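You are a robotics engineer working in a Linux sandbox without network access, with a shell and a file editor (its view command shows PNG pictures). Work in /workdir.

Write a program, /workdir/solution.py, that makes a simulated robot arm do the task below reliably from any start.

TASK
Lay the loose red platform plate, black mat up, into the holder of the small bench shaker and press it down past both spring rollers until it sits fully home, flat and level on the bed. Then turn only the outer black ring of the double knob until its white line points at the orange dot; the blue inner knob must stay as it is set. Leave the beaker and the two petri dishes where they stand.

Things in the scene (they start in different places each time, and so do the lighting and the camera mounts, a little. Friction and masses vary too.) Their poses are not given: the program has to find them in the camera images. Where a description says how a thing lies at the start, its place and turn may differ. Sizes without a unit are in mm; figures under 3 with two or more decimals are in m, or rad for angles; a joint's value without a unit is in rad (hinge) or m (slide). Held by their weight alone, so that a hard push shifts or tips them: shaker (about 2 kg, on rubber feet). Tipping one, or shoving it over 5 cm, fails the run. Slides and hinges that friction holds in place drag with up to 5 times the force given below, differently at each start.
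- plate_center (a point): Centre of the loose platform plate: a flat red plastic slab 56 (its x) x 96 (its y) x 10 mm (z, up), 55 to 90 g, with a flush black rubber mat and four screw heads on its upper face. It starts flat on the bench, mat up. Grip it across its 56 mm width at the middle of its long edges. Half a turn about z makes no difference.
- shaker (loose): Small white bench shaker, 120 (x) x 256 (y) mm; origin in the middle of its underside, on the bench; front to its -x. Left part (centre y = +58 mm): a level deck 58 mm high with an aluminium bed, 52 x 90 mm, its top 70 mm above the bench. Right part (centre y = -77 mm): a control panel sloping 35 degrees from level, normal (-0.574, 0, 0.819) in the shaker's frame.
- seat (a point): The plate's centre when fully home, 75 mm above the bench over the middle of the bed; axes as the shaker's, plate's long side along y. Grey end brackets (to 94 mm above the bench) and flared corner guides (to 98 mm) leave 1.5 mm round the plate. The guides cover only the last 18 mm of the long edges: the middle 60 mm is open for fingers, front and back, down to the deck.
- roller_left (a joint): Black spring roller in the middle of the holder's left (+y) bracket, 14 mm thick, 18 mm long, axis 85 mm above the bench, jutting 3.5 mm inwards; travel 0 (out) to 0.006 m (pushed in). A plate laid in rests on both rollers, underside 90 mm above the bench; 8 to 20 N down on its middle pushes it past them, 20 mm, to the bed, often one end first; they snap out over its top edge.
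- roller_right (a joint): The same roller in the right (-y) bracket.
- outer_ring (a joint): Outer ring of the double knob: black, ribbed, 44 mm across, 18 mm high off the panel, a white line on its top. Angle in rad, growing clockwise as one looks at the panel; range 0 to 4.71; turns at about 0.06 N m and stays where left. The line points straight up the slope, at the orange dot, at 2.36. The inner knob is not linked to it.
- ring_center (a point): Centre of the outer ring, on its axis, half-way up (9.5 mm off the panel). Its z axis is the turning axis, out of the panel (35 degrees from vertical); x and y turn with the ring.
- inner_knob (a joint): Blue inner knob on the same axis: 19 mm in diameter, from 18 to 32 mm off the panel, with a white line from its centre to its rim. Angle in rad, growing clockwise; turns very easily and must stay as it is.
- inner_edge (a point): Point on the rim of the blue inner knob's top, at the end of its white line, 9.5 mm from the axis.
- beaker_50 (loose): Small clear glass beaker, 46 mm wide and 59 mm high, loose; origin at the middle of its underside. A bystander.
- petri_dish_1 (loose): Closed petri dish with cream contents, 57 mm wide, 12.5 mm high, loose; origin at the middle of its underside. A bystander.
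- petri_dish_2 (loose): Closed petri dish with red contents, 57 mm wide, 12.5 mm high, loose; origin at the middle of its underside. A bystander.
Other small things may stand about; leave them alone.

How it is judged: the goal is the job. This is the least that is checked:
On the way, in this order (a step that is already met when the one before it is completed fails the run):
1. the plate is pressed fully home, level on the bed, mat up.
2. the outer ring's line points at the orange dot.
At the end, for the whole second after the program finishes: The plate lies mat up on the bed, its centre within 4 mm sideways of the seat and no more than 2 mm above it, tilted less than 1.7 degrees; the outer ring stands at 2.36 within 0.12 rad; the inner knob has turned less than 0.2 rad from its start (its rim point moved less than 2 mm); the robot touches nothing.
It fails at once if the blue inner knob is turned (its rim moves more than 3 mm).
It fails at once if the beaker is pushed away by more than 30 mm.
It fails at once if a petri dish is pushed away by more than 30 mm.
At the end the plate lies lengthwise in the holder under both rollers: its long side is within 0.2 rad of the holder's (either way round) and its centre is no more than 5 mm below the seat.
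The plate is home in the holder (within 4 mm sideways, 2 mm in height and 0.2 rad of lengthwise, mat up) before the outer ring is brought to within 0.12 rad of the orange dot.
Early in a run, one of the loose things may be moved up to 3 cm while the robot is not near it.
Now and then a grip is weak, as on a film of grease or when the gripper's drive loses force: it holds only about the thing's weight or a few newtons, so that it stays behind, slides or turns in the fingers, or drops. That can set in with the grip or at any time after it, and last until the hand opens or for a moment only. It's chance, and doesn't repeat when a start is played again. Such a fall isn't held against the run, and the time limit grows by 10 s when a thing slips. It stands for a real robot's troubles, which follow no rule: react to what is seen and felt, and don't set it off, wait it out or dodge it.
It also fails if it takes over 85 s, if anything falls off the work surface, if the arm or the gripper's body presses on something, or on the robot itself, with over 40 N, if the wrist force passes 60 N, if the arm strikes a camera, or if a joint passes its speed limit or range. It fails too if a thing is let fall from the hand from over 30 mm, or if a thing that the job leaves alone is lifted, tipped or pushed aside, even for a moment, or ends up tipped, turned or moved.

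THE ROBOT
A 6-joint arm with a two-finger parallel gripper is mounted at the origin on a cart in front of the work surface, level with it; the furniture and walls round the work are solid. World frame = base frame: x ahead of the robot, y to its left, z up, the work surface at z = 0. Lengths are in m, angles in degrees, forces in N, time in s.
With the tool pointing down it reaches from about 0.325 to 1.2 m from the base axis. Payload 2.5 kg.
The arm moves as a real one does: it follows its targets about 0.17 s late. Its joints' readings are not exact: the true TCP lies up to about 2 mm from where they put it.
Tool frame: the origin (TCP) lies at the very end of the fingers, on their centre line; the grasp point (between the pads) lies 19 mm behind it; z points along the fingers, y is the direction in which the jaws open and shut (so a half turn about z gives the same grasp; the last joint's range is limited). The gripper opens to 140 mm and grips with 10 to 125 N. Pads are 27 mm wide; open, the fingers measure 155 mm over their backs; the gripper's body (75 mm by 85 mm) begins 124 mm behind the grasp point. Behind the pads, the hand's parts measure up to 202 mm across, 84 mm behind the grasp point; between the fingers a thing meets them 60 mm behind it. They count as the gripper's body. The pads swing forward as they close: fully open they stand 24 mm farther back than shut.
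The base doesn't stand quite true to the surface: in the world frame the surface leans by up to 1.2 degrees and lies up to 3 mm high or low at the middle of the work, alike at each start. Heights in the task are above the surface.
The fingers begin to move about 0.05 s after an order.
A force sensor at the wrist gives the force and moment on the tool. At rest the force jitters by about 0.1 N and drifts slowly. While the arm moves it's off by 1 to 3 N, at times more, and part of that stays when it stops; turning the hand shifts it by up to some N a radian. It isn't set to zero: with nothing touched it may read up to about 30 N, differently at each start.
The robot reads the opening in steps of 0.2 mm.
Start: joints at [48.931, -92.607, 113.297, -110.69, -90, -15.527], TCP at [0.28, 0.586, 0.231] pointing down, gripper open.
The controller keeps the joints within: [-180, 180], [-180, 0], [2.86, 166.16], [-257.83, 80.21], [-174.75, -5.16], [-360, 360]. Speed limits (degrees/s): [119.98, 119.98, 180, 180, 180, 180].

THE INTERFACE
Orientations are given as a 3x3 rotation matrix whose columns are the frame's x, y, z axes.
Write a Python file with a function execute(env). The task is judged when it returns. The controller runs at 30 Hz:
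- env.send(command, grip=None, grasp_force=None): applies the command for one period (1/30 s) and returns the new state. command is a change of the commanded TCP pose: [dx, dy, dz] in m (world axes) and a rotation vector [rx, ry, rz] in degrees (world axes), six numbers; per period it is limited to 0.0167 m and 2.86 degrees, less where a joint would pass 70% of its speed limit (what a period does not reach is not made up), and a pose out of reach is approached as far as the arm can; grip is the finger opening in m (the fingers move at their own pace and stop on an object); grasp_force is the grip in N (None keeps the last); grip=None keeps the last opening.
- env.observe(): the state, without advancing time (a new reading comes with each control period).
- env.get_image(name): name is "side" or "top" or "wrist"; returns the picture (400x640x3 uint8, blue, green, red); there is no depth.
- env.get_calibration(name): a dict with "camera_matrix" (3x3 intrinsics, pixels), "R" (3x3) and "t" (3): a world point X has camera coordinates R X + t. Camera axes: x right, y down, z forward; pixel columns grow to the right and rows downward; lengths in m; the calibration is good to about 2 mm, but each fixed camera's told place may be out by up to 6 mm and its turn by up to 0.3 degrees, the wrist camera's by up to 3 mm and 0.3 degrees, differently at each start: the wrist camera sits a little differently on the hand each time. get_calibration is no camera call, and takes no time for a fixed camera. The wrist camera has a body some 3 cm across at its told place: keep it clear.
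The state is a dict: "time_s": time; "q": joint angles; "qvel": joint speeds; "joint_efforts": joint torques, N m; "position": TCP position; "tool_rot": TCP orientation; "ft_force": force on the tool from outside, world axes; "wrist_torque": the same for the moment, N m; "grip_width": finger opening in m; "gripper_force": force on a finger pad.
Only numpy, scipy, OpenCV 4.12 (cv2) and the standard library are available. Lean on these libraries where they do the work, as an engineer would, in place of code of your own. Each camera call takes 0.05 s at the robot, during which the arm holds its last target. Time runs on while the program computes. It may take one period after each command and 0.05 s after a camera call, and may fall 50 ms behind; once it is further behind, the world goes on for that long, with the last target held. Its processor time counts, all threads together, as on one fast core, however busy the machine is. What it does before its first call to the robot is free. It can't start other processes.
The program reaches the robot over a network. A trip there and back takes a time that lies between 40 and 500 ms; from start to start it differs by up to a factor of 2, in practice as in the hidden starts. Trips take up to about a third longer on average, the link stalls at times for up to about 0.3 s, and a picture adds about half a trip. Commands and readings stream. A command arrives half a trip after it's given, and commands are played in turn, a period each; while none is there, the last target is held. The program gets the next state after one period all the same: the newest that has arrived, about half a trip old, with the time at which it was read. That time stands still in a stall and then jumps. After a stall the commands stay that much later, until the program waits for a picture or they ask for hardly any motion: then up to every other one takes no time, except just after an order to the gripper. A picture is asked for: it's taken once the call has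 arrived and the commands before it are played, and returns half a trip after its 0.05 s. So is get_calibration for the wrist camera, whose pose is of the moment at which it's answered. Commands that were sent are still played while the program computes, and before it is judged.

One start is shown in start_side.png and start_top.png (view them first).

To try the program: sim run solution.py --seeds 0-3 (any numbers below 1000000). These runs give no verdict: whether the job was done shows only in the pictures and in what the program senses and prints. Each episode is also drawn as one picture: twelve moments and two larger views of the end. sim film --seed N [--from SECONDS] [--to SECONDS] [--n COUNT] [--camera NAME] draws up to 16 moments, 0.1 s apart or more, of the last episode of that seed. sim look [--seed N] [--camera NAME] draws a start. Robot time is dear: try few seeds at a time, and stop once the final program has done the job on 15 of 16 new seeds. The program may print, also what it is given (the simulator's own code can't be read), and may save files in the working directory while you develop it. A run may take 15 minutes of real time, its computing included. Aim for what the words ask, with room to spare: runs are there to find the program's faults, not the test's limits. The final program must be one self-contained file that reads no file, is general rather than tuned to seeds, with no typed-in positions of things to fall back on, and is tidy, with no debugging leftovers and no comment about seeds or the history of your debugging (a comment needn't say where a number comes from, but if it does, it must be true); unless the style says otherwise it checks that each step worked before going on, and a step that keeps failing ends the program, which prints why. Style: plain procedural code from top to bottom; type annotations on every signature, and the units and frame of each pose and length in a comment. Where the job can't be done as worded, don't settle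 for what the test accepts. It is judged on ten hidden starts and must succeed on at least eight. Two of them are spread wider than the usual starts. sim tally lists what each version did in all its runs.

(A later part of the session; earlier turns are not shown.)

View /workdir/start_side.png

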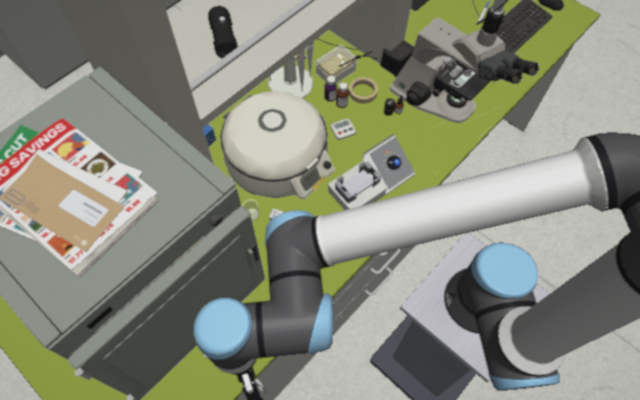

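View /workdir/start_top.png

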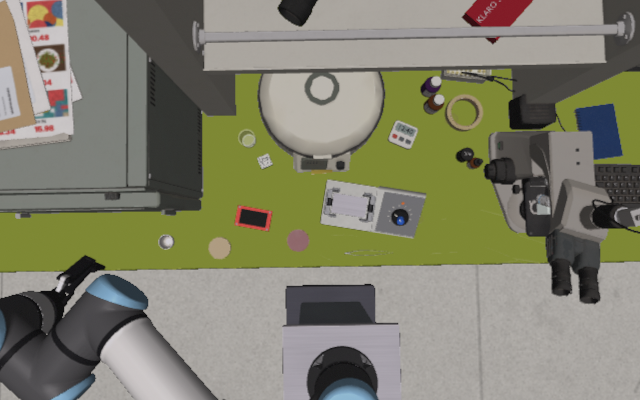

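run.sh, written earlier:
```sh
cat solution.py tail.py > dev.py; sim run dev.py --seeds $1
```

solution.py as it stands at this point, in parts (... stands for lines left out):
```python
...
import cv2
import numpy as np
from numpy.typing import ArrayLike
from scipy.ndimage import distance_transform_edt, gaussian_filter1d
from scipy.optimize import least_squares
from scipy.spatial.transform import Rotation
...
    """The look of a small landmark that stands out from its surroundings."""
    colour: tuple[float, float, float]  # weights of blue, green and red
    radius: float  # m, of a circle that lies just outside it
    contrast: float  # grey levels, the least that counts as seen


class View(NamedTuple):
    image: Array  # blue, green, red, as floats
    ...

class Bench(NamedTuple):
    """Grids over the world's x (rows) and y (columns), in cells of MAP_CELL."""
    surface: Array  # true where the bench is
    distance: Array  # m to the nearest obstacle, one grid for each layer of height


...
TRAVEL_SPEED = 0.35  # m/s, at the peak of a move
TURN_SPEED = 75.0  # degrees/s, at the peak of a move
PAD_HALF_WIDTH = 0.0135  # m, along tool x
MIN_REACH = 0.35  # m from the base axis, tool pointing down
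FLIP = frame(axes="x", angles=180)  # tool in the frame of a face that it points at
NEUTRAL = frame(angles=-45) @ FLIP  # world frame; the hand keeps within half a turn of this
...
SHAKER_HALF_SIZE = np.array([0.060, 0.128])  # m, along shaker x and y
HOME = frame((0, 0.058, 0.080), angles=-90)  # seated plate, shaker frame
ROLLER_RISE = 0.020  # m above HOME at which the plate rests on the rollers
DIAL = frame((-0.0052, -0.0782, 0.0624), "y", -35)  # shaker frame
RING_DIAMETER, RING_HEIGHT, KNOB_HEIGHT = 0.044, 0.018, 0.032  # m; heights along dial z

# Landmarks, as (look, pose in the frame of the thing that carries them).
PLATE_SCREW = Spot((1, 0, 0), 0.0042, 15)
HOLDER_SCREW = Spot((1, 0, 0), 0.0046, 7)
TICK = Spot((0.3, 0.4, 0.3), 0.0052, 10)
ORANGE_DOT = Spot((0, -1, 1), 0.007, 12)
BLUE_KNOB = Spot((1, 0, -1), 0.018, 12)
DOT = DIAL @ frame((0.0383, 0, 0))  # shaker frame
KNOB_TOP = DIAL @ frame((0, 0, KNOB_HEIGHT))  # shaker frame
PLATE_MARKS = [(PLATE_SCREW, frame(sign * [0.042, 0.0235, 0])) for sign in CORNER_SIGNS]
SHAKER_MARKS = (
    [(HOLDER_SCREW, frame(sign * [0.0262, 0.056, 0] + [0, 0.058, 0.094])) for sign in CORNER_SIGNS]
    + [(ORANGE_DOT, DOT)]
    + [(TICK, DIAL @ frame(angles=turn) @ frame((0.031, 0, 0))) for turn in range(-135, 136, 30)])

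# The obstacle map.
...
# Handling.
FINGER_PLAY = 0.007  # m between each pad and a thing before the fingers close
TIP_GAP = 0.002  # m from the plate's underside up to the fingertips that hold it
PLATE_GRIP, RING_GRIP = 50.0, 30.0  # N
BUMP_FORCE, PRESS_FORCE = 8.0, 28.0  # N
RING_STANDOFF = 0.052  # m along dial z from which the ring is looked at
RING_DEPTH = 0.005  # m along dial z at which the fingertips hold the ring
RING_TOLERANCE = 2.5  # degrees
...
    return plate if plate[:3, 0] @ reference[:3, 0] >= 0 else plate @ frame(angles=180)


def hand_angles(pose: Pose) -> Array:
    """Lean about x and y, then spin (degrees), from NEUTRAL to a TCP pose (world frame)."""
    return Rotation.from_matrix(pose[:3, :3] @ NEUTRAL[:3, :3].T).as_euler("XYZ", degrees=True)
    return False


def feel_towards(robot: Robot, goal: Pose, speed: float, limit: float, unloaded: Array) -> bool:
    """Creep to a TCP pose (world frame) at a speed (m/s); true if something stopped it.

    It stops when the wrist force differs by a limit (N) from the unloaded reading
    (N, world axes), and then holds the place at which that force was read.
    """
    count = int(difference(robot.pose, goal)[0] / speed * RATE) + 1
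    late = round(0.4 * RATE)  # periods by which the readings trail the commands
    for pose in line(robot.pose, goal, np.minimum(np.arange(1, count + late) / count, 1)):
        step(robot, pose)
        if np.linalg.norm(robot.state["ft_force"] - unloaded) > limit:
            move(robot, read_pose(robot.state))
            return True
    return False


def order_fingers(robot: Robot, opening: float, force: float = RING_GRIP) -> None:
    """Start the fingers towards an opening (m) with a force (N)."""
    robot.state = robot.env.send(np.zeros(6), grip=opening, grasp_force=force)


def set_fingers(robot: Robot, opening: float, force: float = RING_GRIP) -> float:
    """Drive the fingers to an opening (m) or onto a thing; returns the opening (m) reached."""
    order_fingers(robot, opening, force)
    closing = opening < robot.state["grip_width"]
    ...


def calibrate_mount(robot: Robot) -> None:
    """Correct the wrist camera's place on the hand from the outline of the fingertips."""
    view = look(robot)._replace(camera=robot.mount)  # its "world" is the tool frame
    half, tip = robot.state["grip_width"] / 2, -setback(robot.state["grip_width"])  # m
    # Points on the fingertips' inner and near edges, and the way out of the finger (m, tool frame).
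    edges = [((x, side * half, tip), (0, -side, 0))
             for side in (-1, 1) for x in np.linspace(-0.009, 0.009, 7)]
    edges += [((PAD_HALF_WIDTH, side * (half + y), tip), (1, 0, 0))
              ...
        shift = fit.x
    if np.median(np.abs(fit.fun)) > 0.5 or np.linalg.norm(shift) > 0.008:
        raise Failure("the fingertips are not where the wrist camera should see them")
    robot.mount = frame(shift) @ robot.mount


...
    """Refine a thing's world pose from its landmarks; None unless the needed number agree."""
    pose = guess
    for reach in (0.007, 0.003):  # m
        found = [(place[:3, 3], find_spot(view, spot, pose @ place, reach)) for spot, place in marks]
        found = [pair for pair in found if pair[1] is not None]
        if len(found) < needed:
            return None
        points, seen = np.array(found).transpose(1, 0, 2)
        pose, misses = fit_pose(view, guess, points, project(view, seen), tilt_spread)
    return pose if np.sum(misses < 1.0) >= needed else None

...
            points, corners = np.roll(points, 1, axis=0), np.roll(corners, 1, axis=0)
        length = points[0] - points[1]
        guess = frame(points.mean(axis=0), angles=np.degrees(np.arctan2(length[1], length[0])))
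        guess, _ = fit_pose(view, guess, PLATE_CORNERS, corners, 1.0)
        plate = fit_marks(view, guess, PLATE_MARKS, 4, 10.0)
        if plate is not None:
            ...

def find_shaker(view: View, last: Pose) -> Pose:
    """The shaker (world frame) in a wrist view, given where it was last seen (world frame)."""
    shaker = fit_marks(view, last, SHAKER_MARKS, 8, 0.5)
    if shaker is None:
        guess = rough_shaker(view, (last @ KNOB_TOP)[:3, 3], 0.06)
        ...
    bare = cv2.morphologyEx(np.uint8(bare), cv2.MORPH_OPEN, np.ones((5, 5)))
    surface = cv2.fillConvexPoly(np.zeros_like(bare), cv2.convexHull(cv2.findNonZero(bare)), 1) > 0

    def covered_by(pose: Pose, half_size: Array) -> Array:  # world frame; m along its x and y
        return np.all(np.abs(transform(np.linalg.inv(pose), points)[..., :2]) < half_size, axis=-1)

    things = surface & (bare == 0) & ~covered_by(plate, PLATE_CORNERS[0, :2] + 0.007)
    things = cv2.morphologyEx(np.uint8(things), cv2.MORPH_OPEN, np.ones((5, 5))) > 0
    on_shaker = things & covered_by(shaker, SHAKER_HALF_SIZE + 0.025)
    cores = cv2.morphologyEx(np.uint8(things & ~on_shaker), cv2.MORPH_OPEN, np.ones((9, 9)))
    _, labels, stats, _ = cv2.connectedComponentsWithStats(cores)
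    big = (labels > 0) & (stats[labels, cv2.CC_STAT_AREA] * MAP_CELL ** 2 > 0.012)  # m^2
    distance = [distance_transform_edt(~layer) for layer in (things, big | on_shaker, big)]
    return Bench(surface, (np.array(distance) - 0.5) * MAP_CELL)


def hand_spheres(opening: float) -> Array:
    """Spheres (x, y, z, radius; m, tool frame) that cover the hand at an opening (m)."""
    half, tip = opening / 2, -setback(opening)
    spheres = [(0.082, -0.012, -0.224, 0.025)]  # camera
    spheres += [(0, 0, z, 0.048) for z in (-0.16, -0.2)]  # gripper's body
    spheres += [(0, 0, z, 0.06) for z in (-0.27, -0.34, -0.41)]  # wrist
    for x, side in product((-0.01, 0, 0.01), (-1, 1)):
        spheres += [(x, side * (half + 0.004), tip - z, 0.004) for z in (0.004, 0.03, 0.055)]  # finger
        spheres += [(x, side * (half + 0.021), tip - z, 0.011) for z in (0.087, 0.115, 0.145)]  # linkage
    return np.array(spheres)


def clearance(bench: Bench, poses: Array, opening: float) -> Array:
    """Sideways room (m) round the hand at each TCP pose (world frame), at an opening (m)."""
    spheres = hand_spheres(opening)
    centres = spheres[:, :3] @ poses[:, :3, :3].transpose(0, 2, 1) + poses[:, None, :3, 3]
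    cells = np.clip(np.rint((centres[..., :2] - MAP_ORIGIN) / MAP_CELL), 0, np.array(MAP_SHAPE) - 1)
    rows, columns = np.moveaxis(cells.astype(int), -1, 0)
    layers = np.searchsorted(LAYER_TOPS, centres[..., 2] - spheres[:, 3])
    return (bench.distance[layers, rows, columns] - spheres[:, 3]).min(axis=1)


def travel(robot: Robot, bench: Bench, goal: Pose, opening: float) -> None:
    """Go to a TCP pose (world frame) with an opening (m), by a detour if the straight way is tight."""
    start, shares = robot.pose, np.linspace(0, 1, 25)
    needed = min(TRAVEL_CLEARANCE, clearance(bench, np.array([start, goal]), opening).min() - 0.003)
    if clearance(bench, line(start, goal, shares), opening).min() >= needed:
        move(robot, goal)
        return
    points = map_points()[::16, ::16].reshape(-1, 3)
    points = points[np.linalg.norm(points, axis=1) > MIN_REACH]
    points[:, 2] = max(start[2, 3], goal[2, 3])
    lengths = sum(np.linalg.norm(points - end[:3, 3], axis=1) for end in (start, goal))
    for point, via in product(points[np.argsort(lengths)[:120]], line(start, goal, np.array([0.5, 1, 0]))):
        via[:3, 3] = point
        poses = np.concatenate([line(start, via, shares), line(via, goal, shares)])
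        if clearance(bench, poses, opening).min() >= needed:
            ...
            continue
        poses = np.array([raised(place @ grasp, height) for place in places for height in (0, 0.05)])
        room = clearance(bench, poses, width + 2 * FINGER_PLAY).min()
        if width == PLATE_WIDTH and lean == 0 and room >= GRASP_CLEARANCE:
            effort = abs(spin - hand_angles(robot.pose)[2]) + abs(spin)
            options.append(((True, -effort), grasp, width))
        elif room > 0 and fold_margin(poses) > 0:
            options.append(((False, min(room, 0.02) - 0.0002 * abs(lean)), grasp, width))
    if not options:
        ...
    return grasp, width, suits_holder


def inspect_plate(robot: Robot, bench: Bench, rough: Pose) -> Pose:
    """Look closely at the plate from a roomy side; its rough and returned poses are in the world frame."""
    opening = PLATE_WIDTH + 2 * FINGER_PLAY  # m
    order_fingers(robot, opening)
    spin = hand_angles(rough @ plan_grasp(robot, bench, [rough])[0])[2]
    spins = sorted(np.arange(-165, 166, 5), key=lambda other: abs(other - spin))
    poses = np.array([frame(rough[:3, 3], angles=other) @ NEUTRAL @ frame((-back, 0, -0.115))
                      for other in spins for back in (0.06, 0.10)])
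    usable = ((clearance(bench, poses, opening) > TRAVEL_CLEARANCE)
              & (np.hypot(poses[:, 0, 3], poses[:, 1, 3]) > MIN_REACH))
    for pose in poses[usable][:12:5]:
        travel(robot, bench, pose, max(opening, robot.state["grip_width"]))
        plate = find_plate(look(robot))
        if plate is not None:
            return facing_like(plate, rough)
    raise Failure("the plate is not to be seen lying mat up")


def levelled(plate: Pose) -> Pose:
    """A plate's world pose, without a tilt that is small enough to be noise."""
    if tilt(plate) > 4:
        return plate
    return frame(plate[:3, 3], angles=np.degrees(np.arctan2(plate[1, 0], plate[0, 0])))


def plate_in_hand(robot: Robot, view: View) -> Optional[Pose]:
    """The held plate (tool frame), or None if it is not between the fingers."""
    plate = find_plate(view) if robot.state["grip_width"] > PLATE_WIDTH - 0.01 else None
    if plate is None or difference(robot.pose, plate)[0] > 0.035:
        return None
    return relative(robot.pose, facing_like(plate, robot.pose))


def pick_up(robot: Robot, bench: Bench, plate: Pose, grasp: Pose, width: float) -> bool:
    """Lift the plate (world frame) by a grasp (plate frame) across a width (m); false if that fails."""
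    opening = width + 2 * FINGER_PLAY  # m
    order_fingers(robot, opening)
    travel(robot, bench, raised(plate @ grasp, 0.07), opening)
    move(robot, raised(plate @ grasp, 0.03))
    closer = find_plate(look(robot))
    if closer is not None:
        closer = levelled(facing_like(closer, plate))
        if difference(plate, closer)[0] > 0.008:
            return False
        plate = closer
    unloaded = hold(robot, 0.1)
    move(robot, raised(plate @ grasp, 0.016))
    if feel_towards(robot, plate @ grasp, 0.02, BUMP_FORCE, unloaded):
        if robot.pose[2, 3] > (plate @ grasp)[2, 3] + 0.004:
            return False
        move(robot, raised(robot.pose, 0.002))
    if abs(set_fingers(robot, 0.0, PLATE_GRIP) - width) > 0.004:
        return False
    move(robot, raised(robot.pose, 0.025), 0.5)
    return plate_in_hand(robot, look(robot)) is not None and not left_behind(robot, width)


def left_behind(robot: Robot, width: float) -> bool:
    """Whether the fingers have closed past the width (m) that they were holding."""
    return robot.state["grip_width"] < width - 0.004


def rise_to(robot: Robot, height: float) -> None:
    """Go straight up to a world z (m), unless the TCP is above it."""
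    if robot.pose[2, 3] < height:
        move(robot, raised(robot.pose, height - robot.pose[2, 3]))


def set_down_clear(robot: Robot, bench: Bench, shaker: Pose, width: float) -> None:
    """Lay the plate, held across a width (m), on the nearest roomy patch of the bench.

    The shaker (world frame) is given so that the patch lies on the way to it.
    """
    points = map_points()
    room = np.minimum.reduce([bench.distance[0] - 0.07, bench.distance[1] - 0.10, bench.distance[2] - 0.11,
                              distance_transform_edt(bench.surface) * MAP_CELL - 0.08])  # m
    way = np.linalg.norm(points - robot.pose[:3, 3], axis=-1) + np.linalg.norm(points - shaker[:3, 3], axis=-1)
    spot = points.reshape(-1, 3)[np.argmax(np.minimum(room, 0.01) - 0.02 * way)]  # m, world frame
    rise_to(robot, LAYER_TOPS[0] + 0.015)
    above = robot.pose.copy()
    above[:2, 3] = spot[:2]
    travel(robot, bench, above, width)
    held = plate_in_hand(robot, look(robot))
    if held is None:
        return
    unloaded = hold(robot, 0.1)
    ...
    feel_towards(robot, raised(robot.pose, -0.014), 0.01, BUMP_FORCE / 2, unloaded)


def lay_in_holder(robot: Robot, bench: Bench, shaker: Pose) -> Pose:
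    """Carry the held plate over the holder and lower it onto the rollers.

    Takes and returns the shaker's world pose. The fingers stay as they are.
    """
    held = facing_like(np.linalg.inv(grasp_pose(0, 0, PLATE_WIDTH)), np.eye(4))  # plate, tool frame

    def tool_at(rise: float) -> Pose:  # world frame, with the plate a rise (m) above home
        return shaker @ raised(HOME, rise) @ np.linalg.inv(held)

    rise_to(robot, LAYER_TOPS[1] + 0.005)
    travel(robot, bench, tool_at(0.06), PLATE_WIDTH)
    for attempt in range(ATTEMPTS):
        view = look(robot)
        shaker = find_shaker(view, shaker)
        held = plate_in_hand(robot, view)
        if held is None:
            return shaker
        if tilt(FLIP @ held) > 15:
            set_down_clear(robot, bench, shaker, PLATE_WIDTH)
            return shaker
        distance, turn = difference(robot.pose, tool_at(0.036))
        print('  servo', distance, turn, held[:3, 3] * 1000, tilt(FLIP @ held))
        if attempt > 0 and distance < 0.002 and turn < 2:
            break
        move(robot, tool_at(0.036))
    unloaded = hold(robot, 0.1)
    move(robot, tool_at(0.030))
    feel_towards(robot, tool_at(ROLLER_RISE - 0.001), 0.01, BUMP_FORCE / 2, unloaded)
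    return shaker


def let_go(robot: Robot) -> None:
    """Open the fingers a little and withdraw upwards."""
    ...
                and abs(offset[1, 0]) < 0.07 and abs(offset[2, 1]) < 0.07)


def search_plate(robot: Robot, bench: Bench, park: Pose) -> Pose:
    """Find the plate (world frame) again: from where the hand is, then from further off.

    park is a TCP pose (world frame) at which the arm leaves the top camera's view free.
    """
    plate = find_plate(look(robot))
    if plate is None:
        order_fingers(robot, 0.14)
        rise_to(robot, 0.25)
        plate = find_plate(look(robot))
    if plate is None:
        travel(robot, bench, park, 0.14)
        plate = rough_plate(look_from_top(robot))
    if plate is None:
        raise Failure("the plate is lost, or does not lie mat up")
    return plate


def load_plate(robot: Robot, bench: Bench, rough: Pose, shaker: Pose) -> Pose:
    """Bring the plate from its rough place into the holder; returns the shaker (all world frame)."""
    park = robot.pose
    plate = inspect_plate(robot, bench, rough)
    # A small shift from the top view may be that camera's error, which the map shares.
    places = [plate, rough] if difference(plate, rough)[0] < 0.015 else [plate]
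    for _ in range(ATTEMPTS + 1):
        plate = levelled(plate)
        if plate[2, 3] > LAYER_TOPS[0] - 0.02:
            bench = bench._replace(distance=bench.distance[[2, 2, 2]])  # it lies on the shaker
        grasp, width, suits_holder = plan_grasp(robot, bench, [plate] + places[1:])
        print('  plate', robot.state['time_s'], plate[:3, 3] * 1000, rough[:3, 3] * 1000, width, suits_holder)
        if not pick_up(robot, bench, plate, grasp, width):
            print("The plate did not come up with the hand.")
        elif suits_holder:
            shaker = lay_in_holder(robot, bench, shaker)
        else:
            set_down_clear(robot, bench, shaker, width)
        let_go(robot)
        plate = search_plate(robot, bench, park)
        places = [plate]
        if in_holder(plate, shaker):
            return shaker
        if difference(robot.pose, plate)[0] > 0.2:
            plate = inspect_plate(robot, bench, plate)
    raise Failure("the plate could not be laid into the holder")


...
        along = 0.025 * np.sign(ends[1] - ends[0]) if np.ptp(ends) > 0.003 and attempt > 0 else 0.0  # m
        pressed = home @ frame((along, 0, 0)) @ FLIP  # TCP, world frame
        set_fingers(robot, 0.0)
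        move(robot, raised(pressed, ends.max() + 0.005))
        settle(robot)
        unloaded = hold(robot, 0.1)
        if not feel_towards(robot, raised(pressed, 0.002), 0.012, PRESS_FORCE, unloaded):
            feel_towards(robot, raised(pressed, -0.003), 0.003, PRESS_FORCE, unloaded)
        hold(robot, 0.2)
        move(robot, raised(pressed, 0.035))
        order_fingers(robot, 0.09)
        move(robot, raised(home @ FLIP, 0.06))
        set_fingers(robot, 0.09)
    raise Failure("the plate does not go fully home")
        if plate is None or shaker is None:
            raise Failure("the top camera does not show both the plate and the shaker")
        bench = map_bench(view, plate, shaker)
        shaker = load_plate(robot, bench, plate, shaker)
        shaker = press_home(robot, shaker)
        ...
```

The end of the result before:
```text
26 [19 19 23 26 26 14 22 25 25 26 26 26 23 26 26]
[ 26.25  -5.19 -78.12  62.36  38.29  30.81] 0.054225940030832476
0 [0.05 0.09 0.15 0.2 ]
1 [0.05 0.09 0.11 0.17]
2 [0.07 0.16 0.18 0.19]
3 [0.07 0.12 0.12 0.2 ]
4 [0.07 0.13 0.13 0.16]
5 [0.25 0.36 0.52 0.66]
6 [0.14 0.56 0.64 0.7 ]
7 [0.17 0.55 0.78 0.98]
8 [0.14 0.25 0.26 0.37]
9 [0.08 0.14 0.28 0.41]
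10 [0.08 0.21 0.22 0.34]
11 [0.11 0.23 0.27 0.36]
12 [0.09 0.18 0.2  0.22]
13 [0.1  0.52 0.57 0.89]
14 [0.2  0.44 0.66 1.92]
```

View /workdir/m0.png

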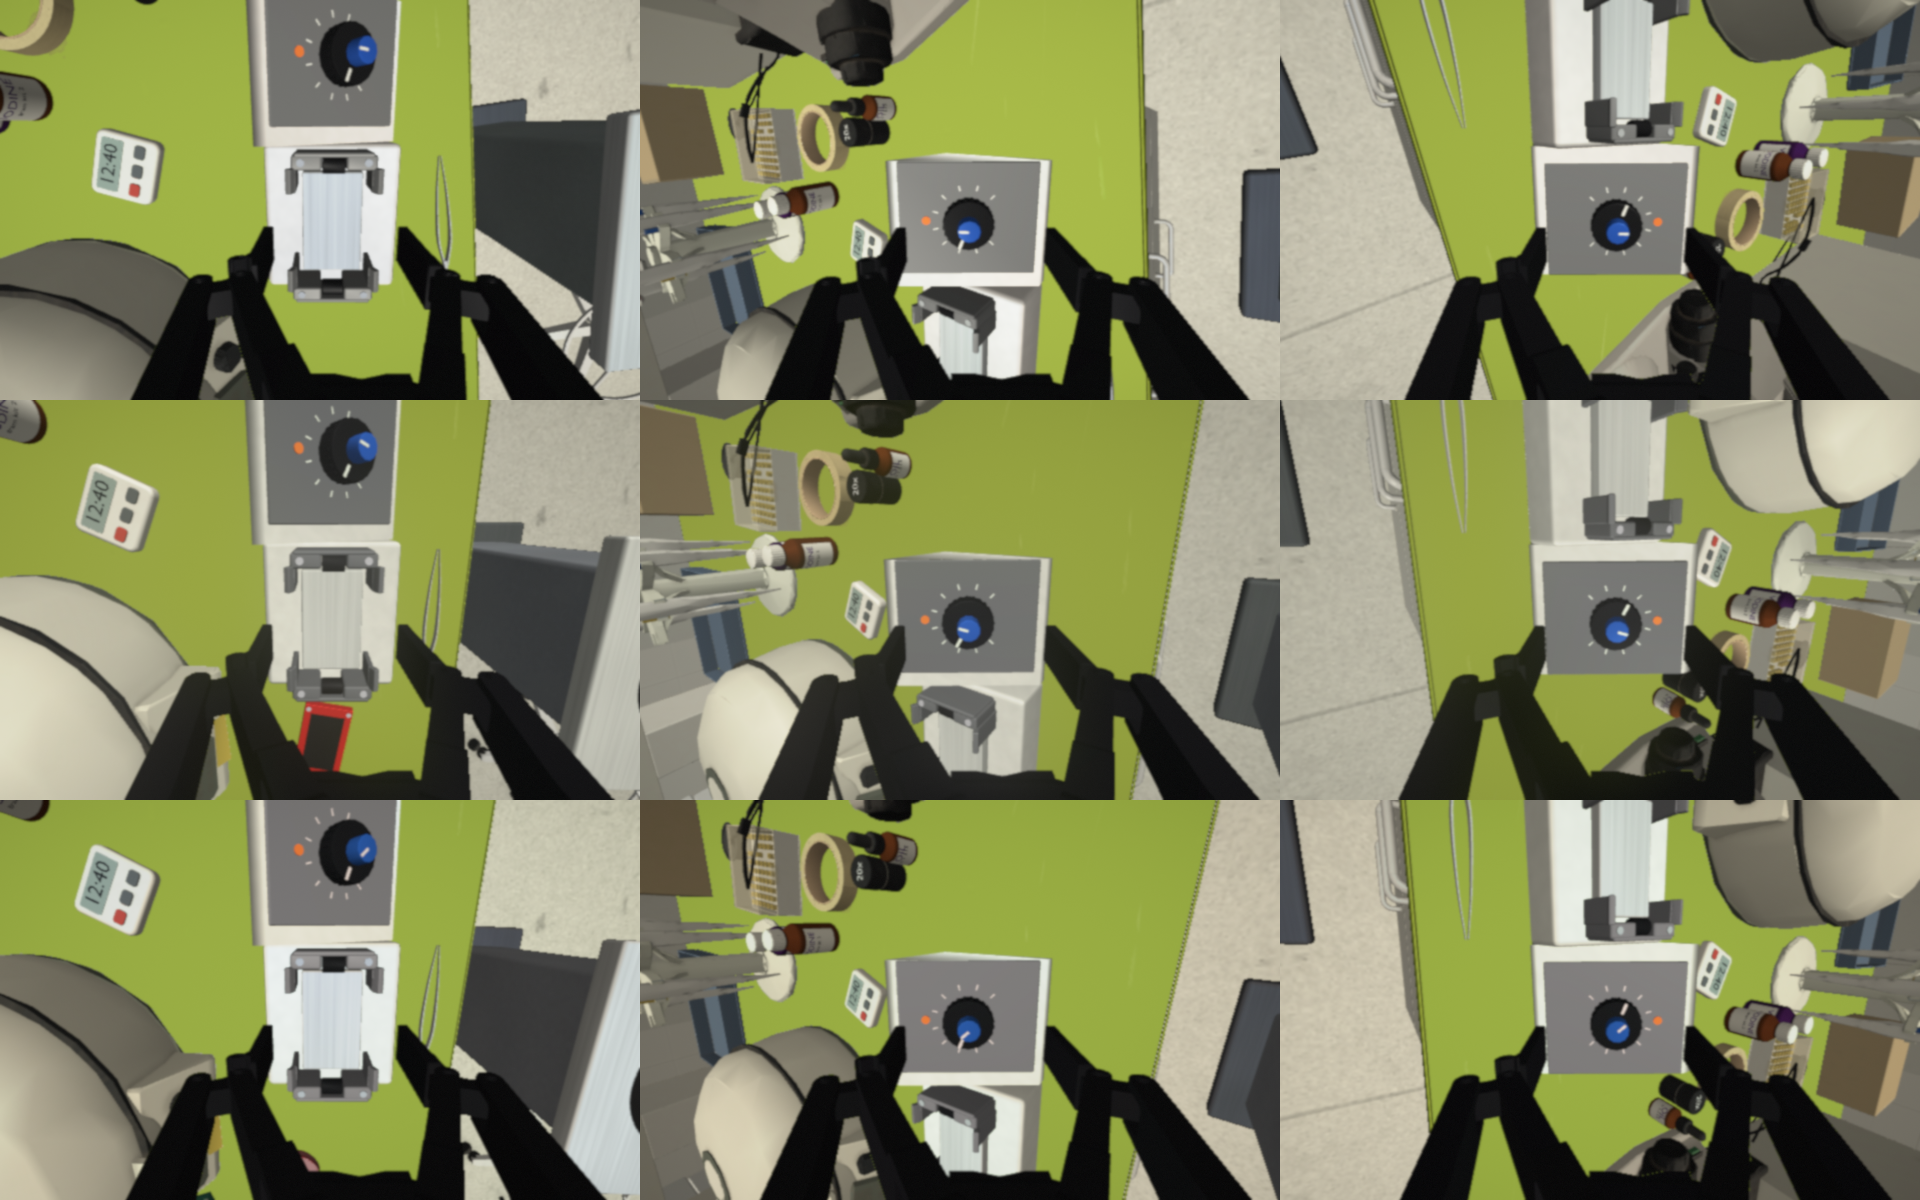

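```bash
cd /workdir; cat > ed.py <<'E'
import re
s=open('solution.py').read()
def rep(a,b):
    global s
    assert s.count(a)==1,(s.count(a),a); s=s.replace(a,b)
def fn(name,body):
    global s
    m=re.search(r'^def %s\(.*?(?=^\n\n(def |# ----)|\Z)'%name,s,re.S|re.M); assert m,name
    s=s[:m.start()]+(body.strip('\n')+'\n' if body else '')+s[m.end()+(0 if body else 2):]
E
cat > e1.py <<'E'
exec(open('ed.py').read())
rep("""    contrast: float  # grey levels, the least that counts as seen
""","""    contrast: float  # grey levels, the least that counts as seen
    noise: float  # pixels, the usual error of its centre
""")
rep("0.0042, 15)","0.0042, 15, 0.1)");rep("0.0046, 7)","0.0046, 7, 0.1)");rep("0.0052, 10)","0.0052, 10, 0.35)");rep("0.007, 12)","0.007, 12, 0.1)");rep("0.018, 12)","0.018, 12, 2.0)")
rep("(-0.0052, -0.0782, 0.0624)","(-0.0052, -0.077, 0.0636)");rep("0.0383","0.038");rep("[0.0262, 0.056, 0] + [0, 0.058, 0.094]","[0.026, 0.0555, 0] + [0, 0.058, 0.095]");rep("(0.031, 0, 0)","(0.0305, 0, 0)")
rep("MIN_REACH =","OUTLINE_BIAS = np.array([-0.00045, 0.00025, 0.0016])  # m, tool frame; see calibrate_mount\nMIN_REACH =")
rep('''    """Correct the wrist camera's place on the hand from the outline of the fingertips."""''','''    """Correct the wrist camera's place on the hand from the outline of the fingertips.

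    The outline misplaces the camera by a steady OUTLINE_BIAS, which was measured by
    touching the shaker's bed and by spinning the hand over the knob.
    """''')
rep("frame(shift) @ robot.mount","frame(shift - OUTLINE_BIAS) @ robot.mount")
rep("PLATE_GRIP, RING_GRIP = 50.0, 30.0  # N\nBUMP_FORCE, PRESS_FORCE = 8.0, 28.0  # N\n","""WIDTH_TOLERANCE = 0.006  # m, on the opening that is read while the pads squeeze a thing
PLATE_GRIP, RING_GRIP = 50.0, 30.0  # N
TOUCH_FORCE, BUMP_FORCE, PRESS_FORCE = 4.0, 8.0, 30.0  # N
CREEP_SPEED = 0.007  # m/s, where a hard contact is to be expected
""")
fn('feel_towards','''
def feel_towards(robot: Robot, goal: Pose, speed: float, limit: float, unloaded: Array) -> bool:
    """Creep to a TCP pose (world frame) at a speed (m/s); true if something stopped it.

    The load is the wrist force less its unloaded reading (N, world axes). The hand slows as
    the load grows, and at a limit (N) it returns to the place at which that load was read.
    """
    start = robot.pose
    stride = speed / RATE / max(difference(start, goal)[0], 1e-4)  # share of the way in one period
    share, read_at = 0.0, 0.0
    waiting = round(0.4 * RATE)  # periods by which the readings trail the commands
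    while waiting > 0:
        load = np.linalg.norm(robot.state["ft_force"] - unloaded)
        if load > limit:
            move(robot, read_pose(robot.state))
            return True
        if robot.state["time_s"] > read_at:  # no advance while the link stalls
            read_at = robot.state["time_s"]
            share = min(share + stride * max(1 - load / limit, 0.25), 1.0)
            waiting -= share == 1.0
        step(robot, line(start, goal, np.array([share]))[0])
    return False
''')
fn('fit_pose','''
def fit_pose(view: View, guess: Pose, points: Array, pixels: Array, noise: Array,
             tilt_spread: float) -> tuple[Pose, Array]:
    """World pose that brings a thing's points (m, its own frame) onto pixels, and each one's miss.

    Noise and misses are in pixels. The tilt is expected within about tilt_spread (degrees)
    of the guess (world frame).
    """
    def residuals(change: Array) -> Array:
        misses = project(view, transform(guess @ frame(change[:3], "xyz", change[3:]), points)) - pixels
        return np.concatenate([(misses / noise[:, None]).ravel(), change[3:5] / tilt_spread])

    fit = least_squares(residuals, np.zeros(6), loss="soft_l1", f_scale=2, max_nfev=40,
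                        x_scale=[0.001] * 3 + [1] * 3)
    misses = np.linalg.norm(fit.fun[:-2].reshape(-1, 2), axis=1) * noise
    return guess @ frame(fit.x[:3], "xyz", fit.x[3:]), misses
''')
rep("""        found = [(place[:3, 3], find_spot(view, spot, pose @ place, reach)) for spot, place in marks]
        found = [pair for pair in found if pair[1] is not None]
""","""        found = [(find_spot(view, spot, pose @ place, reach), place[:3, 3], spot.noise)
                 for spot, place in marks]
        found = [mark for mark in found if mark[0] is not None]
""")
rep("""        points, seen = np.array(found).transpose(1, 0, 2)
        pose, misses = fit_pose(view, guess, points, project(view, seen), tilt_spread)""","""        seen, points, noise = map(np.array, zip(*found))
        pose, misses = fit_pose(view, guess, points, project(view, seen), noise, tilt_spread)""")
rep("PLATE_CORNERS, corners, 1.0)","PLATE_CORNERS, corners, np.ones(4), 5.0)")
rep("fit_marks(view, last, SHAKER_MARKS, 8, 0.5)","fit_marks(view, levelled(last), SHAKER_MARKS, 8, 0.5)")
fn('levelled','')
rep("def hand_angles(",'''def levelled(pose: Pose) -> Pose:
    """A thing's world pose, without a tilt that is small enough to be noise."""
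    if tilt(pose) > 4:
        return pose
    return frame(pose[:3, 3], angles=np.degrees(np.arctan2(pose[1, 0], pose[0, 0])))


def hand_angles(''')
fn('map_bench','''
def covered_by(pose: Pose, half_size: Array) -> Array:
    """The map cells within half sizes (m) along the x and y of a thing's world pose."""
    return np.all(np.abs(transform(np.linalg.inv(pose), map_points())[..., :2]) < half_size, axis=-1)


def without_specks(cells: Array, size: int) -> Array:
    """The cells of a mask that belong to patches at least a size (cells) across."""
    return cv2.morphologyEx(np.uint8(cells), cv2.MORPH_OPEN, np.ones((size, size))) > 0


def distance_to(cells: Array) -> Array:
    """Distance (m) from each map cell to the edge of the nearest cell of a mask."""
    return (cv2.distanceTransform(np.uint8(~cells), cv2.DIST_L2, cv2.DIST_MASK_5) - 0.5) * MAP_CELL


def bare_bench(view: View, plate: Pose) -> Array:
    """The map cells in which a view shows only the green bench, or the plate (world frame)."""
    blue, green, red = cv2.split(sample(view, map_points()))
    bare = (green - blue > 0.35 * green) & (green > 0.95 * red)
    usual = cv2.medianBlur(np.uint8(np.where(bare, green, np.median(green[bare])).clip(0, 255)), 41)
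    bare &= np.abs(green - usual) < 0.12 * usual
    return without_specks(bare | covered_by(plate, PLATE_CORNERS[0, :2] + 0.007), 5)


def map_bench(view: View, plate: Pose, shaker: Pose) -> Bench:
    """Map what stands on the bench, from the top view; plate and shaker in the world frame.

    Small things count as high as the beaker, and big ones as higher than the hand.
    """
    bare = np.uint8(bare_bench(view, plate))
    surface = cv2.fillConvexPoly(np.zeros_like(bare), cv2.convexHull(cv2.findNonZero(bare)), 1) > 0
    things = without_specks(surface & (bare == 0), 5)
    on_shaker = things & covered_by(shaker, SHAKER_HALF_SIZE + 0.025)
    _, labels, stats, _ = cv2.connectedComponentsWithStats(np.uint8(without_specks(things & ~on_shaker, 9)))
    big = (labels > 0) & (stats[labels, cv2.CC_STAT_AREA] * MAP_CELL ** 2 > 0.012)  # m^2
    return Bench(distance_to(~surface), np.array([distance_to(layer) for layer in (things, big | on_shaker, big)]))


def map_neighbours(bench: Bench, view: View, hand: Pose, plate: Pose) -> None:
    """Add to the map what a wrist view shows beside the plate; TCP and plate in the world frame."""
    tips_row = project(view, transform(hand, [PAD_HALF_WIDTH, 0, 0]))[1]
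    rows = project(view, map_points())[..., 1]
    near = covered_by(plate, np.array([0.08, 0.06])) & (bench.inland > 0.02) & (rows > 0) & (rows < tips_row - 5)
    things = without_specks(near & ~bare_bench(view, plate), 5)
    if things.any():
        bench.distance[0] = np.minimum(bench.distance[0], distance_to(things))
''')
rep("    surface: Array  # true where the bench is\n","    inland: Array  # m to the edge of the bench\n")
rep("distance_transform_edt, gaussian","gaussian")
fn('inspect_plate','''
def inspect_plate(robot: Robot, bench: Bench, rough: Pose) -> Pose:
    """Look closely at the plate from a roomy side; its rough and returned poses are in the world frame."""
    opening = PLATE_WIDTH + 2 * FINGER_PLAY  # m
    order_fingers(robot, opening)
    spin = hand_angles(rough @ plan_grasp(robot, bench, [rough])[0])[2]
    spins = sorted(np.arange(-165, 166, 5), key=lambda other: abs(other - spin))
    poses = np.array([frame(rough[:3, 3], angles=other) @ NEUTRAL @ frame((-back, 0, -0.125))
                      for other in spins for back in (0.06, 0.10)])
    usable = ((clearance(bench, poses, opening) > TRAVEL_CLEARANCE)
              & (np.hypot(poses[:, 0, 3], poses[:, 1, 3]) > MIN_REACH))
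    for pose in poses[usable][:15:7]:
        travel(robot, bench, pose, opening)
        view = look(robot)
        plate = find_plate(view)
        if plate is not None:
            map_neighbours(bench, view, robot.pose, plate)
            return facing_like(plate, rough)
    raise Failure("the plate is not to be seen lying mat up")
''')
rep("""        if width == PLATE_WIDTH and lean == 0 and room >= GRASP_CLEARANCE:""","""        if room <= 0 or fold_margin(poses) < 0:
            continue
        if width == PLATE_WIDTH and lean == 0 and room >= GRASP_CLEARANCE:""")
rep("        elif room > 0 and fold_margin(poses) > 0:","        else:")
fn('left_behind','');fn('rise_to','')
rep("def hold(",'''def rise_to(robot: Robot, height: float) -> None:
    """Go straight up to a world z (m), unless the TCP is above it."""
    if robot.pose[2, 3] < height:
        move(robot, raised(robot.pose, height - robot.pose[2, 3]))


def hold(''')
fn('plate_in_hand','''
def plate_in_hand(robot: Robot, view: View) -> Optional[Pose]:
    """The held plate (tool frame), or None if it is not between the fingers."""
    plate = find_plate(view) if robot.state["grip_width"] > PLATE_WIDTH - WIDTH_TOLERANCE else None
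    if plate is None or difference(robot.pose, plate)[0] > 0.035:
        return None
    return relative(robot.pose, facing_like(plate, robot.pose))


def lowest_point(plate: Pose) -> float:
    """World z (m) of the lowest corner of the plate (world frame)."""
    return float(transform(plate, PLATE_CORNERS - [0, 0, PLATE_THICKNESS])[:, 2].min())


def lower_to(robot: Robot, held: Pose, floor: float) -> None:
    """Lower the held plate (tool frame) until it touches down at about a world z (m)."""
    unloaded = hold(robot, 0.1)
    drop = lowest_point(robot.pose @ held) - floor  # m
    if drop > 0.006:
        move(robot, raised(robot.pose, 0.006 - drop))
    feel_towards(robot, raised(robot.pose, -min(drop, 0.006)), CREEP_SPEED, TOUCH_FORCE, unloaded)
''')
fn('pick_up','''
def pick_up(robot: Robot, bench: Bench, plate: Pose, grasp: Pose, width: float) -> bool:
    """Lift the plate (world frame) by a grasp (plate frame) across a width (m); false if that fails."""
    opening = width + 2 * FINGER_PLAY  # m
    above = raised(plate @ grasp, 0.075)
    travel(robot, bench, above, max(opening, robot.state["grip_width"]))
    order_fingers(robot, opening)
    move(robot, raised(plate @ grasp, 0.03))
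    closer = find_plate(look(robot))
    if closer is not None:
        closer = levelled(facing_like(closer, plate))
        if difference(plate, closer)[0] > 0.008:
            return False
        plate = closer
    unloaded = hold(robot, 0.1)
    move(robot, raised(plate @ grasp, 0.016))
    if feel_towards(robot, plate @ grasp, 0.02, BUMP_FORCE, unloaded):
        if robot.pose[2, 3] > (plate @ grasp)[2, 3] + 0.004:
            return False
        move(robot, raised(robot.pose, 0.002))
    if abs(set_fingers(robot, width - 0.02, PLATE_GRIP) - width) > WIDTH_TOLERANCE:
        return False
    move(robot, raised(robot.pose, 0.022), 0.5)
    held = plate_in_hand(robot, look(robot))
    if held is None:
        return False
    lifted = robot.pose @ held  # world frame
    print('  lifted', lifted[2, 3] - plate[2, 3], tilt(relative(plate, lifted)), robot.state['grip_width'])
    if lifted[2, 3] - plate[2, 3] > 0.018 and tilt(relative(plate, lifted)) < 8:
        return True
    lower_to(robot, held, lowest_point(plate))
    return False
''')
fn('set_down_clear','''
def set_down_clear(robot: Robot, bench: Bench, shaker: Pose, width: float) -> None:
    """Lay the plate, held across a width (m), on a roomy patch of bench near the shaker (world frame)."""
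    points = map_points()
    room = np.minimum.reduce([bench.distance[0] - 0.07, bench.distance[1] - 0.09,
                              bench.distance[2] - 0.10, bench.inland - 0.07])  # m
    way = sum(np.linalg.norm(points - end[:3, 3], axis=-1) for end in (robot.pose, robot.pose, shaker))
    patch = points.reshape(-1, 3)[np.argmax(np.minimum(room, 0.01) - 0.02 * way)]  # m, world frame
    rise_to(robot, LAYER_TOPS[1] + 0.005)
    above = robot.pose.copy()
    above[:2, 3] = patch[:2]
    travel(robot, bench, above, width)
    held = plate_in_hand(robot, look(robot))
    if held is not None:
        lower_to(robot, held, 0.0)
''')
fn('lay_in_holder','''
def lay_in_holder(robot: Robot, bench: Bench, shaker: Pose) -> Pose:
    """Carry the held plate over the holder and lower it onto the rollers, still holding it.

    Takes and returns the shaker's world pose. It breaks off if the plate slips badly.
    """
    hover = 0.034  # m above home, just clear of the guides
    grasp = grasp_pose(0, 0, PLATE_WIDTH)  # TCP, plate frame
    rise_to(robot, LAYER_TOPS[1] + 0.005)
    travel(robot, bench, shaker @ raised(HOME, 0.06) @ grasp, PLATE_WIDTH)
    for _ in range(ATTEMPTS):
        view = look(robot)
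        held = plate_in_hand(robot, view)
        if held is None:
            print("The plate has slipped out of the hand.")
            return shaker
        if tilt(FLIP @ held) > 15:
            print("The plate has turned in the hand.")
            set_down_clear(robot, bench, shaker, PLATE_WIDTH)
            return shaker
        shaker = find_shaker(view, shaker)
        grasp = np.linalg.inv(held)
        goal = shaker @ raised(HOME, hover) @ grasp  # TCP, world frame
        distance, turn = difference(robot.pose, goal)
        print('  servo', distance, turn, held[:3, 3] * 1000, tilt(FLIP @ held), shaker[:3, 3] * 1000)
        move(robot, goal)
        if distance < 0.002 and turn < 2:
            break
    unloaded = hold(robot, 0.2)
    feel_towards(robot, shaker @ raised(HOME, ROLLER_RISE) @ grasp, CREEP_SPEED, TOUCH_FORCE, unloaded)
    return shaker
''')
fn('let_go','')
fn('search_plate','''
def search_plate(robot: Robot, bench: Bench, park: Pose) -> Pose:
    """Find the plate (world frame) again: under the hand, or else with the top camera.

    park is a TCP pose (world frame) at which the arm leaves the top camera's view free.
    """
    plate = find_plate(look(robot))
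    if plate is not None:
        return plate
    rough = rough_plate(look_from_top(robot))
    if rough is None:
        travel(robot, bench, park, robot.state["grip_width"])
        rough = rough_plate(look_from_top(robot))
    if rough is None:
        raise Failure("the plate is lost, or does not lie mat up")
    return inspect_plate(robot, bench, rough)
''')
fn('load_plate','''
def load_plate(robot: Robot, bench: Bench, rough: Pose, shaker: Pose) -> Pose:
    """Bring the plate from its rough place into the holder; returns the shaker (all world frame)."""
    park = robot.pose
    plate = inspect_plate(robot, bench, rough)
    # A small shift from the top view may be that camera's error, which the map shares.
    other_places = [rough] if difference(plate, rough)[0] < 0.015 else []
    for _ in range(ATTEMPTS + 1):
        plate = levelled(plate)
        layers = np.maximum([0, 1, 2], 2 if lowest_point(plate) > 0.04 else 0)  # it may lie on the shaker
        around = Bench(bench.inland, bench.distance[layers])
        grasp, width, suits_holder = plan_grasp(robot, around, [plate, *other_places])
        print('  plate', robot.state['time_s'], plate[:3, 3] * 1000, rough[:3, 3] * 1000, width, suits_holder, tilt(FLIP @ grasp), clearance(around, np.array([plate @ grasp]), width + 0.014) * 1000)
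        if not pick_up(robot, around, plate, grasp, width):
            print("The plate did not come up with the hand.")
        elif suits_holder:
            shaker = lay_in_holder(robot, bench, shaker)
        else:
            set_down_clear(robot, bench, shaker, width)
        set_fingers(robot, width + 2 * FINGER_PLAY)
        rise_to(robot, 0.15)
        plate, other_places = search_plate(robot, bench, park), []
        if in_holder(plate, shaker):
            return shaker
    raise Failure("the plate could not be laid into the holder")
''')
rep("""        move(robot, raised(pressed, ends.max() + 0.005))""","""        move(robot, raised(pressed, ends.max() + 0.003))""")
rep("""        if not feel_towards(robot, raised(pressed, 0.002), 0.012, PRESS_FORCE, unloaded):
            feel_towards(robot, raised(pressed, -0.003), 0.003, PRESS_FORCE, unloaded)
""","""        if not feel_towards(robot, raised(pressed, 0.0015), CREEP_SPEED, PRESS_FORCE, unloaded):
            feel_towards(robot, raised(pressed, -0.003), 0.003, 0.7 * PRESS_FORCE, unloaded)
""")
rep("raised(home @ FLIP, 0.06))","raised(home @ FLIP, 0.07))")
fn('turn_ring','''
def twist(robot: Robot, dial: Pose, turns: Array, lean: float, unloaded: Array) -> None:
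    """Take the held ring through turns (degrees) about the dial (world frame), one in each period.

    The hand gives way to the load, the wrist force less its unloaded reading (N, world axes),
    so that it does not drag the shaker along.
    """
    softness, dead_band, most = 0.00004, 2.5, 0.003  # m/s per N, N, m
    give = np.zeros(3)  # m, world axes
    for turn in turns:
        load = robot.state["ft_force"] - unloaded
        load *= 1 - dead_band / max(np.linalg.norm(load), dead_band)
        give = np.clip(give + load * softness / RATE, -most, most)
        step(robot, frame(give) @ ring_hand(dial, turn, lean, RING_DEPTH))


def turn_ring(robot: Robot, shaker: Pose) -> None:
    """Turn the outer ring to the orange dot; the shaker is in the world frame."""
    opening = RING_DIAMETER + 2 * FINGER_PLAY  # m
    angle = ring_angle(look(robot), shaker @ DIAL)
    for _ in range(ATTEMPTS):
        start, lean = plan_turn(shaker @ DIAL, angle)
        move(robot, ring_hand(shaker @ DIAL, start, lean, RING_STANDOFF), 0.9)
        view = look(robot)
        shaker = find_shaker(view, shaker)
        dial = shaker @ DIAL  # world frame
        angle = ring_angle(view, dial)
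        print('  ring', robot.state['time_s'], dial[:3, 3] * 1000, angle, start, lean, robot.state['q'])

        order_fingers(robot, opening)
        move(robot, ring_hand(dial, start, lean, RING_HEIGHT + 0.006), 0.5)
        settle(robot)
        unloaded = hold(robot, 0.1)
        blocked = feel_towards(robot, ring_hand(dial, start, lean, RING_DEPTH), 0.025, BUMP_FORCE, unloaded)
        if not blocked and abs(set_fingers(robot, RING_DIAMETER - 0.01) - RING_DIAMETER) < WIDTH_TOLERANCE:
            shares = np.pad(eased(abs(angle) / 30 + 0.3), round(0.4 * RATE), "edge")
            twist(robot, dial, start - shares * angle, lean, unloaded)
        set_fingers(robot, opening)
        move(robot, frame(dial[:3, 2] * (RING_STANDOFF - RING_DEPTH)) @ robot.pose, 0.5)
        set_fingers(robot, VIEW_OPENING)

        view = look(robot)
        shaker = find_shaker(view, shaker)
        angle = ring_angle(view, shaker @ DIAL)
        print('  after', robot.state['time_s'], relative(dial, shaker @ DIAL)[:3, 3] * 1000, angle)
        if abs(angle) < RING_TOLERANCE:
            return
    raise Failure(f"the ring's line stays {angle:.0f} degrees off the dot")
''')
s=s.replace("(robot, 0.09)","(robot, VIEW_OPENING)")
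rep("TIP_GAP =","VIEW_OPENING = 0.09  # m, at which the fingers hide neither the holder nor the dial\nTIP_GAP =")
open('solution.py','w').write(s)
E
python3 e1.py; python3 off.py | cut -c1-170 | head -24; sh run.sh 0,37,94
```

```text
0 0.14 False 0.096 8 room 15 (50.0, 0) [ 450.68 -246.63] -11.0
4 0.13 True 0.056 0 room 9 (50.0, 0) [ 461.4 -213.9] -10.0
7 0.13 False 0.096 8 room 14 (50.0, 0) [ 456.11 -160.67] -6.0
16 0.13 False 0.056 8 room 9 (50.0, 0) [ 458.99 -225.75] -4.0
30 0.13 False 0.096 8 room 21 (50.0, 0) [ 456.25 -226.76] 1.0
31 0.12 False 0.056 16 room 28 (50.0, 0) [ 470.2  -278.77] -2.0
37 0.11 False 0.096 8 room 33 (50.0, 0) [ 472.33 -194.14] 2.0
44 0.11 True 0.056 0 room 7 (50.0, 0) [ 465.66 -250.91] 8.0
48 0.12 False 0.096 8 room 34 (50.0, 0) [ 464.48 -203.62] 2.0
52 0.11 False 0.056 8 room 24 (50.0, 0) [ 450.68 -204.97] -12.0
59 0.11 True 0.056 0 room 8 (50.0, 0) [ 460.29 -171.62] -3.0
60 0.11 False 0.056 16 room 17 (50.0, 0) [ 470.98 -282.36] 8.0
75 0.11 True 0.056 0 room 8 (50.0, 0) [ 458.22 -265.47] 2.0
92 0.12 False 0.056 24 room 20 (50.0, 0) [ 459.08 -276.81] -5.0
94 0.10 False 0.056 8 room 37 (50.0, 4) [ 442.32 -175.14] -9.0
96 0.12 True 0.056 0 room 8 (50.0, 0) [ 466.71 -184.39] -1.0
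97 0.12 True 0.056 0 room 8 (50.0, 0) [ 480.22 -226.79] 8.0
[2.35 1.21 0.24]
start None None the wrist camera cannot make out the shaker 0.00 0.01 0.44499913233990873
plate (array([518.88, 236.24,  10.89]), array([ -0.23,   0.89, -48.46])) None the wrist camera cannot make out the shaker 0.02 0.00 0.3226885188843069
plate2 (array([518.79, 236.13,  10.75]), array([ -0.13,   0.6 , -48.46])) None the wrist camera cannot make out the shaker 0.02 0.01 0.2844916132546818
seat None (array([464.16, -77.09,  -0.61]), array([0.24, 0.34, 9.48])) 49.13072863815318 0.01 0.02 0.2438582833814716
seat2 None (array([464.06, -76.59,  -0.22]), array([0.47, 0.28, 9.48])) 49.107401582818696 0.00 0.03 0.23562681684652087
seat3 None (array([463.76, -76.77,  -0.08]), array([0.47, 0.32, 9.46])) 49.05301176584934 0.00 0.02 0.24701138263092726
seed 0: ran (61.06 s, 0.22 s of it while the program computed)
  peaks (forces smoothed over 0.04 s; joint_speed as a share of its limit): {'wrist_N': 28.93, 'joint_speed': 0.44}
  printed:
      plate 4.075 [613.12 313.23  10.45] [614.65 329.57  10.  ] 0.096 False 7.999999999999981 [10.24]
      lifted 0.021349303204019378 0.6403936949767779 0.09274500000000001
      plate 18.625 [523.62 261.69  10.72] [614.65 329.57  10.  ] 0.056 True 0.0 [45.25]
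      lifted 0.021560622334591772 0.9198488193998802 0.052899
      servo 0.026795549380423396 1.536097706518037 [  0.09   0.05 -10.19] 0.8775561408951338 [ 468.38 -173.08   -1.2 ]
      servo 0.003199325389972886 1.220499120118033 [  0.08   0.06 -10.13] 0.9085799001827326 [ 466.57 -174.33   -3.32]
      servo 0.003507941040130257 1.1089863188221967 [  0.07   0.06 -10.14] 0.9080104571061793 [ 465.14 -175.51   -5.71]
      servo 0.007760994303151031 2.6081856601557942 [  0.08   0.06 -10.15] 0.9058248671122086 [ 467.86 -172.28   -0.55]
      press 37.9833 [-0.21  0.21 19.45] [19.9 19. ] 0.5356460921735118
      press 46.9333 [0.15 1.43 0.13] [ 0.37 -0.11] 0.3943680245619276
      ring 51.1917 [ 448.75 -248.06   63.67] 82.21901439373782 41.127860262574565 0 [ -79.15 -123.96  157.88 -137.32  -57.42 -106.38]
      after 59.4083 [ 0.47 -0.73 -0.2 ] 0.11016809312425016
    Done: the plate is home and the ring points at the dot.
    rec 4608971
seed 37: ran (27.72 s, 0.1 s of it while the program computed)
  peaks (forces smoothed over 0.04 s; joint_speed as a share of its limit): {'wrist_N': 21.99, 'joint_speed': 0.4}
  printed:
      plate 5.375 [405.42  54.26  10.72] [428.98  67.45  10.  ] 0.096 False 7.999999999999981 [22.23]
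      lifted 0.021182014429429352 0.8606038858798992 0.09274500000000001
      plate 15.8417 [392.76 104.2   11.19] [428.98  67.45  10.  ] 0.056 True 0.0 [32.71]
      lifted 0.021651681988915157 0.6796387066921303 0.053128
      servo 0.027811956896328816 2.5929485962195247 [ -0.16  -0.02 -10.26] 0.6229457414376227 [ 468.97 -118.58   -0.16]
    Stopped: the wrist camera cannot make out the shaker.
    rec 4660121
seed 94: ran (67.83 s, 0.18 s of it while the program computed)
  peaks (forces smoothed over 0.04 s; joint_speed as a share of its limit): {'wrist_N': 24.15, 'joint_speed': 0.44}
  printed:
      plate 3.8417 [519.67 168.02  10.77] [512.14 146.59  10.  ] 0.056 True 0.0 [14.24]
      lifted 0.021569346911720605 0.7504766687319081 0.053128
      servo 0.023741380795220854 2.1258395825543466 [ -0.01   0.03 -10.15] 0.7908433131495728 [457.69 -98.95   0.78]
      servo 0.0027622986368160242 1.1591479329285137 [ -0.02   0.04 -10.14] 0.7488804819075524 [ 456.16 -100.1    -0.95]
      servo 0.0027864019151455565 1.0773938148496722 [ -0.02   0.04 -10.12] 0.7448926487728289 [ 455.33 -101.45   -2.54]
      servo 0.0027122006584364244 0.6678535997569051 [ -0.02   0.04 -10.11] 0.7465531790741596 [ 454.65 -102.4    -4.53]
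      plate 22.525 [466.63 -43.28  99.75] [512.14 146.59  10.  ] 0.056 True 0.0 [18.18]
      lifted 0.020993985560130782 0.27594682023882167 0.052899
      servo 0.020630796737985076 1.739074308564564 [ 0.01  0.02 -9.58] 0.27030011723410696 [ 457.47 -100.27   -1.51]
      servo 0.0031918100264989734 1.2404846194734414 [ 0.02  0.02 -9.57] 0.28794031762017097 [ 455.97 -101.88   -3.47]
      servo 0.0033836082819445486 1.1441205645000732 [ 0.01  0.02 -9.55] 0.27990410583167386 [ 455.09 -103.43   -5.58]
      servo 0.0033714966369723727 1.1201501026166705 [ 0.01  0.02 -9.55] 0.2849233414314767 [ 454.09 -105.01   -7.66]
      plate 33.0917 [467.16 -42.48  99.32] [512.14 146.59  10.  ] 0.056 True 0.0 [12.68]
      lifted 0.021464931298308218 0.262779777035814 0.052899
      servo 0.019805434691031795 2.653307549906568 [  0.06   0.03 -10.04] 0.20808881342480043 [ 457.11 -101.91   -4.19]
      servo 0.00317682235474426 1.4647765773633055 [  0.06   0.03 -10.04] 0.20251467496716474 [ 455.67 -103.63   -5.79]
      servo 0.0036423066868742043 1.5395985540889383 [  0.07   0.03 -10.06] 0.22020683377841313 [ 454.64 -105.39   -7.56]
      servo 0.01057151392774593 2.50419040810045 [  0.07   0.02 -10.01] 0.3435236309542362 [ 458.95 -102.46    1.9 ]
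      press 46.2417 [-0.76 -0.95 11.52] [23.08 -0.03] 13.932982342089916
      press 55.2333 [ 0.18  0.11 -0.51] [-0.54 -0.47] 0.09298501979320689
      ring 59.0833 [ 440.07 -175.73   64.18] 55.82362738271721 27.67444279997513 4 [ -71.1  -135.21  159.57 -131.54  -63.73  -84.53]
      after 66.2167 [ 0.07 -0.34  0.16] -0.4155398013286292
    Done: the plate is home and the ring points at the dot.
    rec 4477838
seed 0 drawn, picture: /workdir/pics/film_9_0.png
seed 37 drawn, picture: /workdir/pics/film_9_37.png
seed 94 drawn, picture: /workdir/pics/film_9_94.png
3 run
```

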